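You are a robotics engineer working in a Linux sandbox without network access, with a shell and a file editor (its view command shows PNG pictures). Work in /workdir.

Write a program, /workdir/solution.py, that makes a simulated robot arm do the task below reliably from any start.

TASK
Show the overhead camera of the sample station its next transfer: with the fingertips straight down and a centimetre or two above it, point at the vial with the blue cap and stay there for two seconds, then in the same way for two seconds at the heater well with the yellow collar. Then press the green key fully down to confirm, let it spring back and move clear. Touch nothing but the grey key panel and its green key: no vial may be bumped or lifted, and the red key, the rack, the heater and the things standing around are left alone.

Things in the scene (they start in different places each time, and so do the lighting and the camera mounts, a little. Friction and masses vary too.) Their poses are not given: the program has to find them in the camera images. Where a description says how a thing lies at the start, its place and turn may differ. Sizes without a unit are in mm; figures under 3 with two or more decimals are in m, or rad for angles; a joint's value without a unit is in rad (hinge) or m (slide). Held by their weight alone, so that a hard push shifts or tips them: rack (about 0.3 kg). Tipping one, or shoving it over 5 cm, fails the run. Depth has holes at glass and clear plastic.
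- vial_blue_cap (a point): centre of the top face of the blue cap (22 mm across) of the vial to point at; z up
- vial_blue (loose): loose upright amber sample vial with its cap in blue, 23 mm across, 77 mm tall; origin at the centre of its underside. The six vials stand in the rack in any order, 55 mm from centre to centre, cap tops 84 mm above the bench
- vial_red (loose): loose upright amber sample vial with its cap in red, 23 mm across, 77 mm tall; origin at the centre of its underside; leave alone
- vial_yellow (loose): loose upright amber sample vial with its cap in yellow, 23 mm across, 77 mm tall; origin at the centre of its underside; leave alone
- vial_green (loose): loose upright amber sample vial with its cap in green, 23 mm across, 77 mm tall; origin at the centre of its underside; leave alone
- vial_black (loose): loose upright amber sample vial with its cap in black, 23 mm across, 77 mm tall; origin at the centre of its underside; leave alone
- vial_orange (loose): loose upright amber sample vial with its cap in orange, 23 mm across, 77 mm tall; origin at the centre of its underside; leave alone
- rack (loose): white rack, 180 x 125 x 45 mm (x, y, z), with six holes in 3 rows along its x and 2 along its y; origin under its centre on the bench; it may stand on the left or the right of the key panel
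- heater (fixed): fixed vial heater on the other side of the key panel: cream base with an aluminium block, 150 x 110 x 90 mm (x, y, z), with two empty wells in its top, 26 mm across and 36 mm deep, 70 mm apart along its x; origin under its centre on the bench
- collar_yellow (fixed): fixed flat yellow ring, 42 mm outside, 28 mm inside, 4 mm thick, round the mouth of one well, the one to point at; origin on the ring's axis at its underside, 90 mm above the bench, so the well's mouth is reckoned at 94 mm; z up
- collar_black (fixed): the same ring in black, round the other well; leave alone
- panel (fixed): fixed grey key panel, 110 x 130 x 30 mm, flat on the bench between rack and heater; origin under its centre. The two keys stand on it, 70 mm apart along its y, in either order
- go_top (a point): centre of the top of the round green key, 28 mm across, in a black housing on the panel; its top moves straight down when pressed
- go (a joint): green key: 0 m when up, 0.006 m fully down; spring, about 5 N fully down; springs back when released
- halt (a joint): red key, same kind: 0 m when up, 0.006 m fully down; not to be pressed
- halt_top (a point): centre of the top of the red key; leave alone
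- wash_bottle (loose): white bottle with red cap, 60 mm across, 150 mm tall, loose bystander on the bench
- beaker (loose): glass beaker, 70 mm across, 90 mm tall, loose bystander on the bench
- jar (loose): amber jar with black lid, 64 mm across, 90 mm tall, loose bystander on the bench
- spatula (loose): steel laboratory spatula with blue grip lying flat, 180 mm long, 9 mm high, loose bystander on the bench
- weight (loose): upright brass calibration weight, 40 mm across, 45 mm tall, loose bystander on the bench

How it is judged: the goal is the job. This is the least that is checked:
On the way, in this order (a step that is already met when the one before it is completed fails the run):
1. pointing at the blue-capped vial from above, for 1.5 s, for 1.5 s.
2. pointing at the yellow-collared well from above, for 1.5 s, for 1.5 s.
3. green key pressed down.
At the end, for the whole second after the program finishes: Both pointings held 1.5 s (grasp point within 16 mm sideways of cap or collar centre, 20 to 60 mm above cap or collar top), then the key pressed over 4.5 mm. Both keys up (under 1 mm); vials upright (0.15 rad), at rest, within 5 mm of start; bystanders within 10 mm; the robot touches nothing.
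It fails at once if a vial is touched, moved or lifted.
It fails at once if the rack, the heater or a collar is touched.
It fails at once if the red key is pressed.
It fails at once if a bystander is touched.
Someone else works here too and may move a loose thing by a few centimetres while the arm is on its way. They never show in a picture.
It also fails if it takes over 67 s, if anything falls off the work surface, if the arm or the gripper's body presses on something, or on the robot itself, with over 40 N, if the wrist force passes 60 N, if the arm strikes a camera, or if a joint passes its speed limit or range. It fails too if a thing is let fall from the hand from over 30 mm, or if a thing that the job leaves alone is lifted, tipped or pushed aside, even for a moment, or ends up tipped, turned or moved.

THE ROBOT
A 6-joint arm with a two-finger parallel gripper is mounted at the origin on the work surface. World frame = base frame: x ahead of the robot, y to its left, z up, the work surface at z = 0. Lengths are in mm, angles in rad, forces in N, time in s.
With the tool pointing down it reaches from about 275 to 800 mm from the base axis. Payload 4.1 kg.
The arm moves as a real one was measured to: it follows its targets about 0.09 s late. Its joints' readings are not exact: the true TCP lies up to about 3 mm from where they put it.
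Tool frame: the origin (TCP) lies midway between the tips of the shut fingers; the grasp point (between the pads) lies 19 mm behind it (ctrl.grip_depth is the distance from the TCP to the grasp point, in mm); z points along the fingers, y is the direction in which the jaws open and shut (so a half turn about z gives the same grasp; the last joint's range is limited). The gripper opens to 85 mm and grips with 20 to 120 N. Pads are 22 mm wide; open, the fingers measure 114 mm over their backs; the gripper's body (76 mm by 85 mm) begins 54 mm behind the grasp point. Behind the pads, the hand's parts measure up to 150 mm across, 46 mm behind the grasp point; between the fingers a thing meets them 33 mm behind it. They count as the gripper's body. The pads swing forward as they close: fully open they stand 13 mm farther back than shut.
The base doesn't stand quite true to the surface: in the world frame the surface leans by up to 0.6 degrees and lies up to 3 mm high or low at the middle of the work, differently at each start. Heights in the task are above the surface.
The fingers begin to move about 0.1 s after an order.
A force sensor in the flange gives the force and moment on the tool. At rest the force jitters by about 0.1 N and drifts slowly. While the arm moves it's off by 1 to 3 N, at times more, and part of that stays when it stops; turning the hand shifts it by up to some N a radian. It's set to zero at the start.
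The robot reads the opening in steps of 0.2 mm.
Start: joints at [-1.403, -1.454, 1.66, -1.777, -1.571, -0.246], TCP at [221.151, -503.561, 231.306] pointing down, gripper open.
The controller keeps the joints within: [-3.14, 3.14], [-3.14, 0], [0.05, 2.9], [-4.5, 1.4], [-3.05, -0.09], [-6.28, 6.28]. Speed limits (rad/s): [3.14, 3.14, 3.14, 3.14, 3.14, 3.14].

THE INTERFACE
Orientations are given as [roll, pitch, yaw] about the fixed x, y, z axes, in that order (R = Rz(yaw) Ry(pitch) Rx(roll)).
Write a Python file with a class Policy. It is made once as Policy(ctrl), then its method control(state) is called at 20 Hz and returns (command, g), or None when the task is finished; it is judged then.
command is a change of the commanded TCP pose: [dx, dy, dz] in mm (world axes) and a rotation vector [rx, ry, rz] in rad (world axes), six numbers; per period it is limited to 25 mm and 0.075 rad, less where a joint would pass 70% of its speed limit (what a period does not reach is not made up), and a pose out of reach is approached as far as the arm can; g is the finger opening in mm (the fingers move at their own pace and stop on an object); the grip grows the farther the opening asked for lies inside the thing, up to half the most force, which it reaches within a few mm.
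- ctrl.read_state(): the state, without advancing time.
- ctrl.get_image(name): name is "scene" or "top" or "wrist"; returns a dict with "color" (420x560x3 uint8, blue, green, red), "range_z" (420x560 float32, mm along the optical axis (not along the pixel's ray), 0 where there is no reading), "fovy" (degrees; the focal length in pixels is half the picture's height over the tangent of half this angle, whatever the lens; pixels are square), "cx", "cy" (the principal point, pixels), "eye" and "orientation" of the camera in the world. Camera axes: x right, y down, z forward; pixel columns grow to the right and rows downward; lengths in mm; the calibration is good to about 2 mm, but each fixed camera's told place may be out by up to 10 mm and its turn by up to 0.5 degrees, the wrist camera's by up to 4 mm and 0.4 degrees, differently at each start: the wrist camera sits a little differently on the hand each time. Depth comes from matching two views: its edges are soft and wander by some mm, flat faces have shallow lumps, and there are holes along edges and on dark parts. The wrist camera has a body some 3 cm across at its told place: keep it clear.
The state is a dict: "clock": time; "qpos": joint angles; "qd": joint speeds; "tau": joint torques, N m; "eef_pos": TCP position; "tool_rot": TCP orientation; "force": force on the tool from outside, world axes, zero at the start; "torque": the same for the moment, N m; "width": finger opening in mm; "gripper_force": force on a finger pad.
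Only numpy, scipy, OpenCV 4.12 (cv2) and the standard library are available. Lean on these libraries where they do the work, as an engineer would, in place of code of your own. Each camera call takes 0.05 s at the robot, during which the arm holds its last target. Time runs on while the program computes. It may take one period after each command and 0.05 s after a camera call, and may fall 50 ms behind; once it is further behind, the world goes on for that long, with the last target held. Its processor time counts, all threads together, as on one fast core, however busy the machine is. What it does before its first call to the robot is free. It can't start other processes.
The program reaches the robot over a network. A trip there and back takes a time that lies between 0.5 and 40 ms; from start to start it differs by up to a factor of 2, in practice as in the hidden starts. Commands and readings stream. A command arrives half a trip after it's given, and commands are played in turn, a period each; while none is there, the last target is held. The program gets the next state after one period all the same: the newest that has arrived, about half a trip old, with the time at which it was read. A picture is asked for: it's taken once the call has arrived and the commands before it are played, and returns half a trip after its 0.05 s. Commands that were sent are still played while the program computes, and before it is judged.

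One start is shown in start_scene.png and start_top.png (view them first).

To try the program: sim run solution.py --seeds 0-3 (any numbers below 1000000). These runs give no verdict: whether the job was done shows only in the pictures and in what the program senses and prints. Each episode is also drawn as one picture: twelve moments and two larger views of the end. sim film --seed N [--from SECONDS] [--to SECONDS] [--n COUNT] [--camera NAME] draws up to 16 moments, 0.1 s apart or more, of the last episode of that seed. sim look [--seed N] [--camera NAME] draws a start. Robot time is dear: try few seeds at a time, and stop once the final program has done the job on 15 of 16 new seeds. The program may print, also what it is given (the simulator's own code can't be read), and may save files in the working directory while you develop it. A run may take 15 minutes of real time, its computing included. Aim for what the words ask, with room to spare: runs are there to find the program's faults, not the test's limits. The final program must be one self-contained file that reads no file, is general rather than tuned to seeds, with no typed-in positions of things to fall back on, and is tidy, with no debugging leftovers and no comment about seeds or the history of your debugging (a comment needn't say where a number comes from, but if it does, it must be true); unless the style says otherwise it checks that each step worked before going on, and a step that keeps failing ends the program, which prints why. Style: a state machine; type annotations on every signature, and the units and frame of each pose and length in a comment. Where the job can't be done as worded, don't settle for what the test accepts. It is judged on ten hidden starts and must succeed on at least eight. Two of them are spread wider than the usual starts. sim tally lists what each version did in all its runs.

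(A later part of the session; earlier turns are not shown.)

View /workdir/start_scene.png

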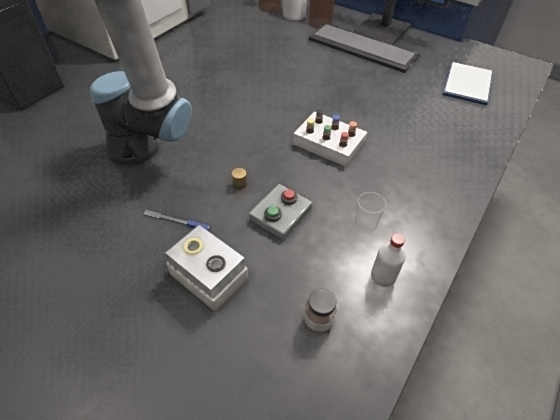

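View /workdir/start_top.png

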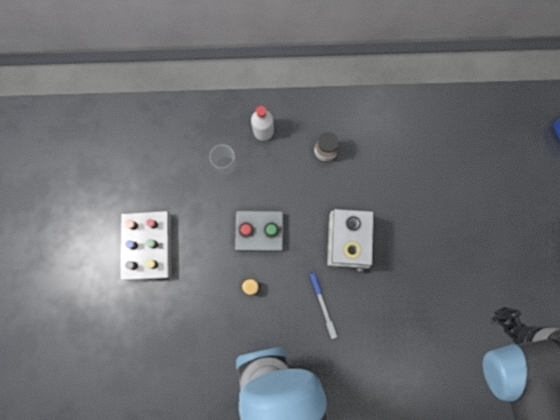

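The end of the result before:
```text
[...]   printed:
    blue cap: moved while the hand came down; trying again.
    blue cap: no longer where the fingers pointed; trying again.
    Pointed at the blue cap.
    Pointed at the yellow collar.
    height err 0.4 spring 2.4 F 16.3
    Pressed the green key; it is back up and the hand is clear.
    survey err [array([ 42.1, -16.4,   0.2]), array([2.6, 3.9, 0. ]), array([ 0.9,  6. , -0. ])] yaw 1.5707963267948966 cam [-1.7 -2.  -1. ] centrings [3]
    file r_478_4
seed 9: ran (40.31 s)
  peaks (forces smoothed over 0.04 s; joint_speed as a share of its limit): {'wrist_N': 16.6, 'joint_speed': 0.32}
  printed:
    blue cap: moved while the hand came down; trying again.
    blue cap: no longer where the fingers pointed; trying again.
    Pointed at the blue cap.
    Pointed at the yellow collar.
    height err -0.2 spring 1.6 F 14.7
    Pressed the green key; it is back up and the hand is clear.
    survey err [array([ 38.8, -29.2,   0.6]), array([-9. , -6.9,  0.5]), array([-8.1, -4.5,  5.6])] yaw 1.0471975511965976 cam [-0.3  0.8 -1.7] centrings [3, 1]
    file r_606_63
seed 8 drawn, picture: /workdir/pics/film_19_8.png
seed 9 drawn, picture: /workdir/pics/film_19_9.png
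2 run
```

```bash
cd /workdir; awk 'length>100{print FILENAME": "FNR}' solution.py; sed -n '255,460p' solution.py
```

```text
    def _turn_left(self, state: dict[str, Any]) -> Array:
        """Rotation vector (rad, world) from the tool's orientation to the goal's."""
        now = Rotation.from_euler("xyz", state["tool_rot"])
        return (pointing_down(self.yaw) * now.inv()).as_rotvec()

    def arrived(self, state: dict[str, Any]) -> bool:
        """Whether the tool is at the goal."""
        return bool(np.linalg.norm(self.goal - state["eef_pos"]) < ARRIVED[0]
                    and np.linalg.norm(self._turn_left(state)) < ARRIVED[1])


class Step(Enum):
    """States of the job."""
    SURVEY = auto()  # find all targets with the fixed cameras
    APPROACH = auto()  # travel to above the current target
    CALIBRATE = auto()  # once: find the wrist camera's offset from the shut fingertips
    LOCATE = auto()  # measure it with the wrist camera, centre on it and go down
    START_POINT = auto()  # check that it has not been moved meanwhile
    POINT = auto()  # hold still above it, then rise
    CHECK_POINT = auto()  # check that it is still where the fingers pointed
    START_PRESS = auto()  # zero the force just above the key
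    PRESS = auto()  # creep down until the key is on its stop
    HOLD_KEY = auto()  # keep it down, check the stroke, then rise
    CHECK_KEY = auto()  # check that it has sprung back
    DONE = auto()


class Policy:
    """State machine; a state's handler runs whenever no move is under way."""

    def __init__(self, ctrl: Any) -> None:
        self.ctrl = ctrl
        self.step = Step.SURVEY
        self.handlers: dict[Step, Callable[[], Step]] = {
            Step.SURVEY: self._survey, Step.APPROACH: self._approach,
            Step.CALIBRATE: self._calibrate, Step.LOCATE: self._locate,
            Step.START_POINT: self._start_point, Step.POINT: self._point,
            Step.CHECK_POINT: self._check_point, Step.START_PRESS: self._start_press,
            Step.PRESS: self._press, Step.HOLD_KEY: self._hold_key, Step.CHECK_KEY: self._check_key}
        self.state: dict[str, Any] = {}
        self.command = np.zeros(6)  # mm and rad, world, this period's change of pose
        self.move: Optional[Move] = None
        self.todo = deque(SEQUENCE)
        self.places: dict[Target, Array] = {}  # mm, world, centre of each target's top
        self.obstacles = np.empty((0, 3))  # mm, world, from the survey
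        self.camera_error = np.zeros(3)  # mm, tool frame, of the wrist camera's told place
        self.calibrated = False
        self.yaw = 0.0  # rad, world, of the tool
        self.since = 0.0  # s, start of the current hold
        self.zero_force = 0.0  # N, world z, reading before the press
        self.stroke: list[tuple[float, float]] = []  # TCP z (mm) and force z (N), world
        self.retries: Counter[tuple[Target, str]] = Counter()
        self.centrings: Counter[Target] = Counter()
        self.turned_for: set[Target] = set()  # targets for which a yaw has been chosen
        self.failed = False

    def control(self, state: dict[str, Any]) -> Optional[tuple[Array, float]]:
        """Return this period's pose change (mm and rad, world) and finger opening (mm)."""
        self.state = state
        self.command = np.zeros(6)
        try:
            if self.move is not None:
                self._follow(self.move)
            elif self.step is Step.DONE:
                return None
            else:
                self.step = self.handlers[self.step]()
        except StepFailed as reason:
            print(f"Stopped: {reason}.")
            if self.failed:
                return None
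            self.failed, self.step = True, Step.DONE
            self._rise()
        return self.command, SHUT

    # Helpers

    @property
    def target(self) -> Target:
        return self.todo[0]

    @property
    def place(self) -> Array:
        """Centre (mm, world) of the current target's top."""
        return self.places[self.target]

    def _retry(self, fault: str, step: Step) -> Step:
        """Count a fault and go to `step`, unless the fault keeps coming back."""
        self.retries[self.target, fault] += 1
        if self.retries[self.target, fault] > MAX_RETRIES:
            raise StepFailed(f"{self.target.name}: {fault}")
        print(f"{self.target.name}: {fault}; trying again.")
        return step

    def _look(self, camera: str) -> View:
        error = self.camera_error if camera == "wrist" else np.zeros(3)  # mm, tool frame
        to_world = Rotation.from_euler("xyz", self.state["tool_rot"])
        return View(self.ctrl.get_image(camera), to_world.apply(error))

    def _rise(self) -> None:
        """Start straight up to the travel height."""
        goal = np.array([*self.state["eef_pos"][:2], TRAVEL_Z])  # mm, world
        self.move = Move(self.state, goal, self.state["tool_rot"][2], VERTICAL_SPEED, guarded=False)

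    def _follow(self, move: Move) -> None:
        """Play a move, watch for contact, and wait until the arm has arrived."""
        if move.guarded and np.linalg.norm(self.state["force"] - move.start_force) > BUMP_FORCE:
            raise StepFailed(f"unexpected contact on the way to the {self.target.name}")
        waited = self.state["clock"] - move.sent_at  # s
        if move.steps:
            self.command, move.sent_at = move.steps.popleft(), self.state["clock"]
        elif waited > SETTLE_TIME[0] and move.arrived(self.state):
            self.move = None
        elif waited > SETTLE_TIME[1]:
            self._retry("the arm did not reach its goal", self.step)
            self.move = Move(self.state, move.goal, move.yaw, move.speed, move.guarded)

    def _lowest_pose(self) -> Array:
        """Lowest TCP position (mm, world) planned at the current target."""
        return self.place + [0.0, 0.0, -KEY_TRAVEL if self.target is KEY else POINT_GAP]

    # States

    def _survey(self) -> Step:
        for camera in ("top", "scene"):
            view = self._look(camera)
            if len(self.obstacles) == 0:
                self.obstacles = view.obstacles()
            for target in SEQUENCE:
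                if target not in self.places and (place := view.find(target)) is not None:
                    self.places[target] = place
            if len(self.places) == len(SEQUENCE):
                return Step.APPROACH
        missing = ", ".join(target.name for target in SEQUENCE if target not in self.places)
        return self._retry(f"the fixed cameras do not show the {missing}", Step.SURVEY)

    def _approach(self) -> Step:
        self.move = Move(self.state, np.array([*self.place[:2], TRAVEL_Z]), self.yaw, TRAVEL_SPEED)
        return Step.LOCATE if self.calibrated else Step.CALIBRATE

    def _calibrate(self) -> Step:
        if self.state["width"] > SHUT + 2.0:
            return self._retry("the fingers are not shut", Step.APPROACH)
        errors = [wrist_camera_error(self._look("wrist"), self.state) for _ in range(3)]
        errors = [error for error in errors if error is not None]  # mm, tool frame
        if not errors:
            return self._retry("the wrist camera does not show the fingertips", Step.APPROACH)
        self.camera_error, self.calibrated = np.median(errors, axis=0), True
        return Step.LOCATE

    def _locate(self) -> Step:
        view = self._look("wrist")
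        place = view.find(self.target)  # mm, world
        if place is None:
            # Backing off along tool x shows what the fingers were hiding.
            back = pointing_down(self.yaw).apply([-25.0, 0.0, 0.0])  # mm, world
            self.move = Move(self.state, self.state["eef_pos"] + back, self.yaw, TRAVEL_SPEED)
            return self._retry("not seen by the wrist camera", Step.LOCATE)
        self.places[self.target] = place
        lowest, nearby = self._lowest_pose(), view.obstacles()  # mm, world
        room = clearance(nearby, lowest, self.yaw)  # mm
        if room < GOOD_CLEARANCE and self.target not in self.turned_for:
            self.turned_for.add(self.target)
            self.yaw = choose_yaw(np.vstack([nearby, self.obstacles]), lowest)
            return Step.APPROACH
        if sideways(place, self.state["eef_pos"]) > CENTRED:
            self.centrings[self.target] += 1
            if self.centrings[self.target] > MAX_CENTRINGS:
                raise StepFailed(f"{self.target.name}: cannot centre on it")
            return Step.APPROACH
        if room < MIN_CLEARANCE:
            self.turned_for.discard(self.target)
            return self._retry("no room for the hand", Step.LOCATE)
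        gap = PRESS_GAP if self.target is KEY else POINT_GAP  # mm
        self.move = Move(self.state, place + [0.0, 0.0, gap], self.yaw, VERTICAL_SPEED)
        return Step.START_PRESS if self.target is KEY else Step.START_POINT

    def _start_point(self) -> Step:
        # The fingers hide most of the target now; what shows of it must lie within its rim.
        seen = self._look("wrist").find(self.target, whole=False)  # mm, world
        if seen is not None and sideways(seen, self.place) > self.target.radius + UNMOVED:
            self._rise()
            return self._retry("moved while the hand came down", Step.LOCATE)
        self.since = self.state["clock"]
        return Step.POINT

    def _point(self) -> Step:
        if self.state["clock"] - self.since < POINT_TIME:
            return Step.POINT
        self._rise()
        return Step.CHECK_POINT

    def _check_point(self) -> Step:
        seen = self._look("wrist").find(self.target)  # mm, world
        if seen is None or sideways(seen, self.place) > UNMOVED:
            return self._retry("no longer where the fingers pointed", Step.LOCATE)
        print(f"Pointed at the {self.target.name}.")
        self.todo.popleft()
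        return Step.APPROACH

    def _start_press(self) -> Step:
        self.zero_force = self.state["force"][2]
        self.stroke = []
        return Step.PRESS

    def _press(self) -> Step:
```

```bash
cd /workdir; sed -i 's/^BUMP_FORCE = 12.0 .*/BUMP_FORCE = 20.0  # N, change of force that stops a free move; turning shifts it by several N/; s/LOCATE = auto()  # measure it with/LOCATE = auto()  # measure the target with/' solution.py
python3 - <<'E'
import pickle,glob
print({round(st['gripper_force'],1) for f in glob.glob('data/r_*') for _,_,_,st,_ in pickle.load(open(f,'rb'))[1]})
E
sim run solution.py --seeds 100-107
```

```text
{0.0}
seed 100: ran (31.04 s)
  peaks (forces smoothed over 0.04 s; joint_speed as a share of its limit): {'wrist_N': 19.96, 'joint_speed': 0.26}
  printed:
    Pointed at the blue cap.
    Pointed at the yellow collar.
    Pressed the green key; it is back up and the hand is clear.
seed 101: ran (28.53 s)
  peaks (forces smoothed over 0.04 s; joint_speed as a share of its limit): {'wrist_N': 17.4, 'joint_speed': 0.24}
  printed:
    Pointed at the blue cap.
    Pointed at the yellow collar.
    Pressed the green key; it is back up and the hand is clear.
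seed 102: ran (30.9 s)
  peaks (forces smoothed over 0.04 s; joint_speed as a share of its limit): {'wrist_N': 18.79, 'joint_speed': 0.25}
  printed:
    Pointed at the blue cap.
    Pointed at the yellow collar.
    Pressed the green key; it is back up and the hand is clear.
seed 103: ran (29.62 s)
  peaks (forces smoothed over 0.04 s; joint_speed as a share of its limit): {'wrist_N': 18.15, 'joint_speed': 0.22}
  printed:
    Pointed at the blue cap.
    Pointed at the yellow collar.
    Pressed the green key; it is back up and the hand is clear.
seed 104: ran (30.57 s)
  peaks (forces smoothed over 0.04 s; joint_speed as a share of its limit): {'wrist_N': 18.62, 'joint_speed': 0.24}
  printed:
    Pointed at the blue cap.
    Pointed at the yellow collar.
    Pressed the green key; it is back up and the hand is clear.
seed 105: ran (30.67 s)
  peaks (forces smoothed over 0.04 s; joint_speed as a share of its limit): {'wrist_N': 19.67, 'joint_speed': 0.25}
  printed:
    Pointed at the blue cap.
    Pointed at the yellow collar.
    Pressed the green key; it is back up and the hand is clear.
seed 106: ran (29.04 s)
  peaks (forces smoothed over 0.04 s; joint_speed as a share of its limit): {'wrist_N': 17.32, 'joint_speed': 0.25}
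  printed:
    Pointed at the blue cap.
    Pointed at the yellow collar.
    Pressed the green key; it is back up and the hand is clear.
seed 107: ran (31.29 s)
  peaks (forces smoothed over 0.04 s; joint_speed as a share of its limit): {'wrist_N': 18.94, 'joint_speed': 0.24}
  printed:
    Pointed at the blue cap.
    Pointed at the yellow collar.
    Pressed the green key; it is back up and the hand is clear.
seed 100 drawn, picture: /workdir/pics/film_27_100.png
seed 101 drawn, picture: /workdir/pics/film_27_101.png
seed 102 drawn, picture: /workdir/pics/film_27_102.png
seed 103 drawn, picture: /workdir/pics/film_27_103.png
seed 104 drawn, picture: /workdir/pics/film_27_104.png
seed 105 drawn, picture: /workdir/pics/film_27_105.png
seed 106 drawn, picture: /workdir/pics/film_27_106.png
seed 107 drawn, picture: /workdir/pics/film_27_107.png
8 run
```

```bash
cd /workdir; sim run solution.py --seeds 108-115 | grep -v drawn; python3 - <<'E'
import cv2,glob,numpy as np
fs=sorted(glob.glob('pics/film_*_1[01][0-9].png'),key=lambda f:f[-7:])
t=[cv2.resize(cv2.imread(f)[675:],None,fx=.55,fy=.55,interpolation=cv2.INTER_AREA) for f in fs]
t+=[t[0]*0]*(18-len(t))
cv2.imwrite('a.png',np.vstack([np.hstack(t[i:i+3]) for i in range(0,18,3)]))
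E
sim film --seed 110 --from 4 --to 30 --n 16 --camera wrist; sim tally
```

View /workdir/a.png

```text
seed 108: ran (29.57 s)
  peaks (forces smoothed over 0.04 s; joint_speed as a share of its limit): {'wrist_N': 17.63, 'joint_speed': 0.26}
  printed:
    Pointed at the blue cap.
    Pointed at the yellow collar.
    Pressed the green key; it is back up and the hand is clear.
seed 109: ran (29.9 s)
  peaks (forces smoothed over 0.04 s; joint_speed as a share of its limit): {'wrist_N': 17.72, 'joint_speed': 0.21}
  printed:
    Pointed at the blue cap.
    Pointed at the yellow collar.
    Pressed the green key; it is back up and the hand is clear.
seed 110: ran (29.44 s)
  peaks (forces smoothed over 0.04 s; joint_speed as a share of its limit): {'wrist_N': 16.63, 'joint_speed': 0.24}
  printed:
    Pointed at the blue cap.
    Pointed at the yellow collar.
    Pressed the green key; it is back up and the hand is clear.
seed 111: ran (31.28 s)
  peaks (forces smoothed over 0.04 s; joint_speed as a share of its limit): {'wrist_N': 17.41, 'joint_speed': 0.25}
  printed:
    Pointed at the blue cap.
    Pointed at the yellow collar.
    Pressed the green key; it is back up and the hand is clear.
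seed 112: ran (31.02 s)
  peaks (forces smoothed over 0.04 s; joint_speed as a share of its limit): {'wrist_N': 17.08, 'joint_speed': 0.24}
  printed:
    Pointed at the blue cap.
    Pointed at the yellow collar.
    Pressed the green key; it is back up and the hand is clear.
seed 113: ran (30.91 s)
  peaks (forces smoothed over 0.04 s; joint_speed as a share of its limit): {'wrist_N': 16.12, 'joint_speed': 0.24}
  printed:
    Pointed at the blue cap.
    Pointed at the yellow collar.
    Pressed the green key; it is back up and the hand is clear.
seed 114: ran (29.41 s)
  peaks (forces smoothed over 0.04 s; joint_speed as a share of its limit): {'wrist_N': 16.49, 'joint_speed': 0.21}
  printed:
    Pointed at the blue cap.
    Pointed at the yellow collar.
    Pressed the green key; it is back up and the hand is clear.
seed 115: ran (28.43 s)
  peaks (forces smoothed over 0.04 s; joint_speed as a share of its limit): {'wrist_N': 16.06, 'joint_speed': 0.22}
  printed:
    Pointed at the blue cap.
    Pointed at the yellow collar.
    Pressed the green key; it is back up and the hand is clear.
8 run
picture: /workdir/pics/part_0_110.png
version 1, grab.py: 6 runs, on seeds 0-5; peak wrist force 0 N, highest fall 0 mm, largest shift of a thing to be left alone 0 mm
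version 2, ex.py: 2 runs, on seeds 1-2; peak wrist force 2 N, highest fall 0 mm, largest shift of a thing to be left alone 0 mm
version 3, dev.py: 3 runs, on seeds 0-2; peak wrist force 16 N, highest fall 0 mm, largest shift of a thing to be left alone 0 mm
version 4, dev.py: 6 runs, on seeds 2-7; peak wrist force 19 N, highest fall 0 mm, largest shift of a thing to be left alone 0 mm
version 5, dev2.py: 2 runs, on seeds 8-9; peak wrist force 18 N, highest fall 0 mm, largest shift of a thing to be left alone 0 mm
version 6, solution.py as it stands: 16 runs, on seeds 100-115; peak wrist force 20 N, highest fall 0 mm, largest shift of a thing to be left alone 0 mm
```

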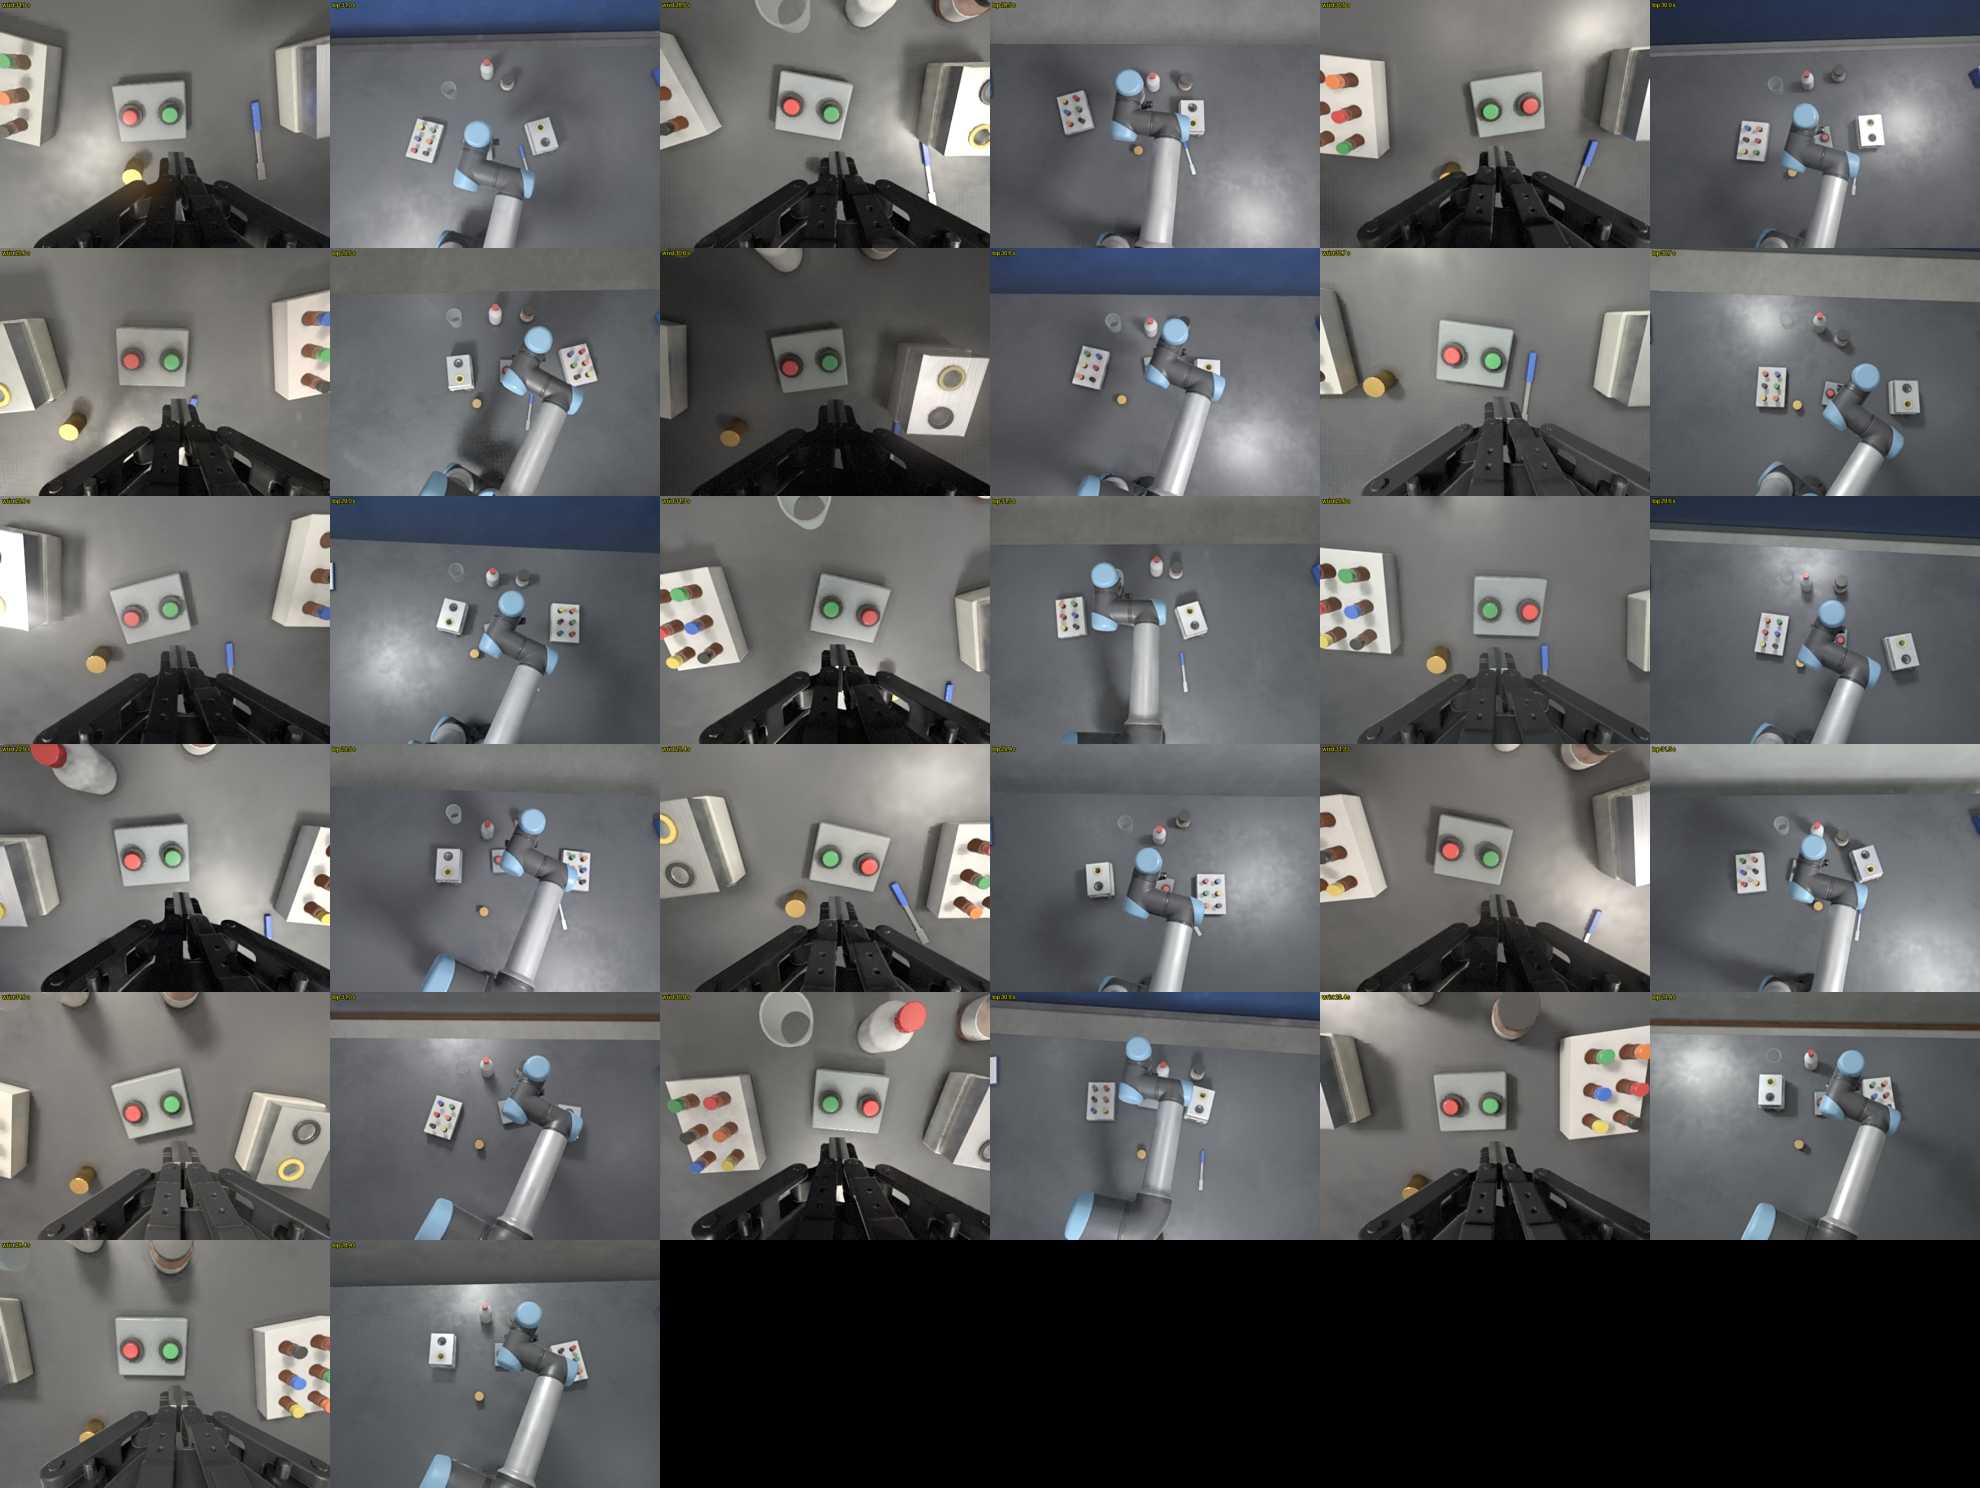

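```bash
cd /workdir; for s in 104 106; do sim film --seed $s --from 4 --to 30 --n 16 --camera wrist; done; python3 -c "
import cv2,glob,numpy as np
t=[cv2.imread(sorted(glob.glob(f'pics/part_*_{s}.png'))[-1]) for s in (104,106,110)]
cv2.imwrite('a.png',np.hstack([cv2.resize(x,(800,600),interpolation=cv2.INTER_AREA) for x in t]))"
mkdir -p dev; mv grab.py ex.py v.py v2.py st.py an*.py off.py pr.py tail.py inj.py dev.py dev2.py b.png w0.png w1.png data dev/; ls
```

View /workdir/a.png

```text
picture: /workdir/pics/part_1_104.png
picture: /workdir/pics/part_2_106.png
a.png
dev
pics
solution.py
start_scene.png
start_top.png
```

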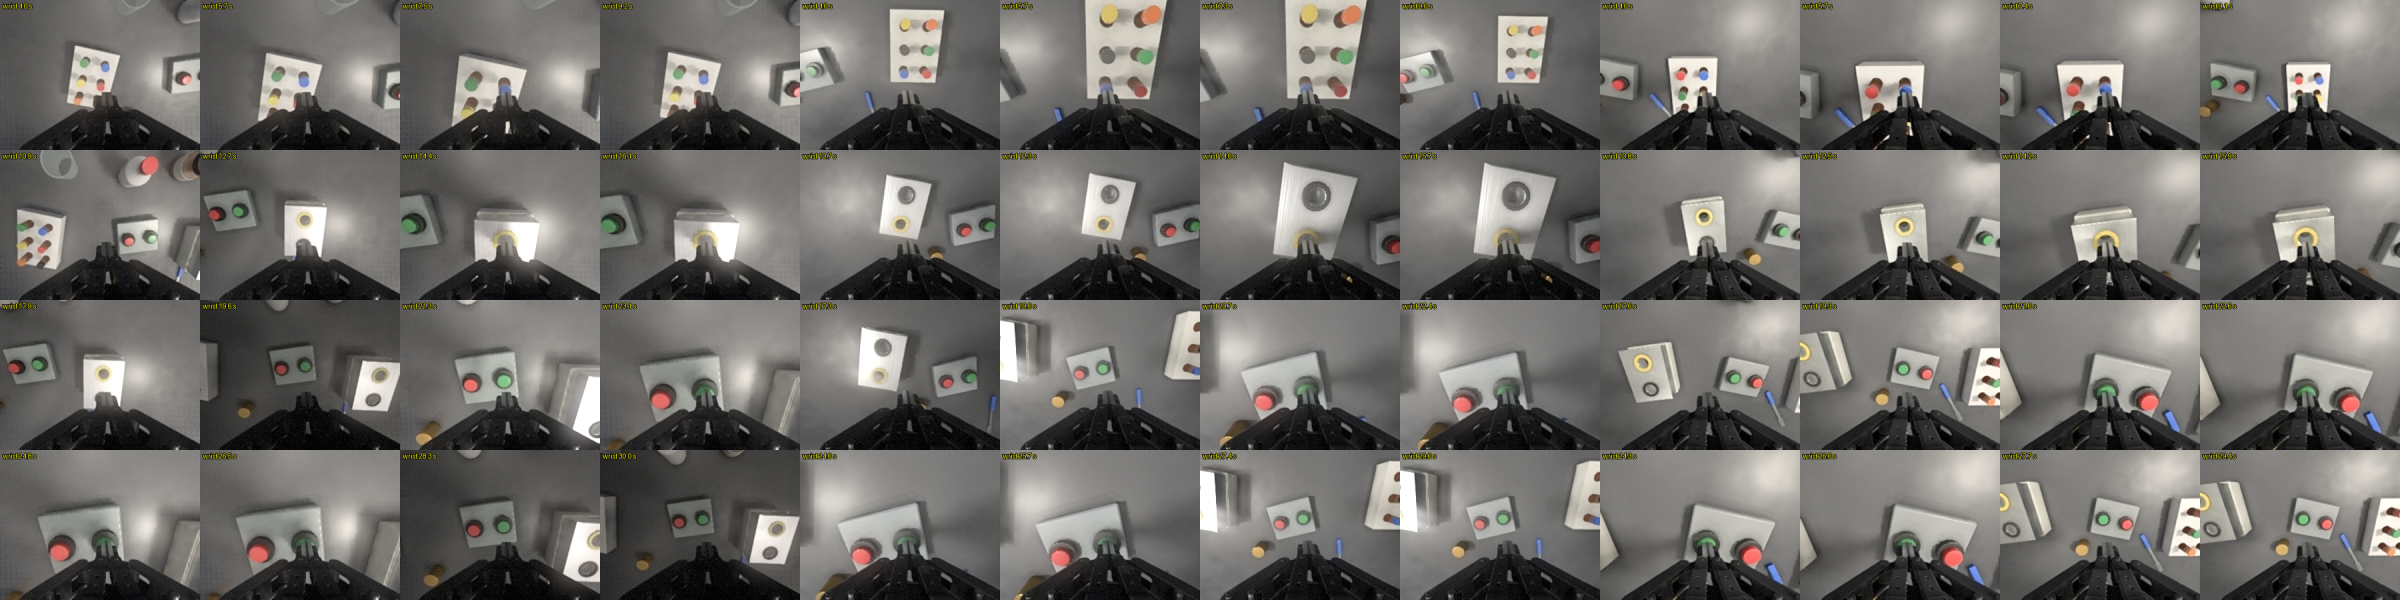

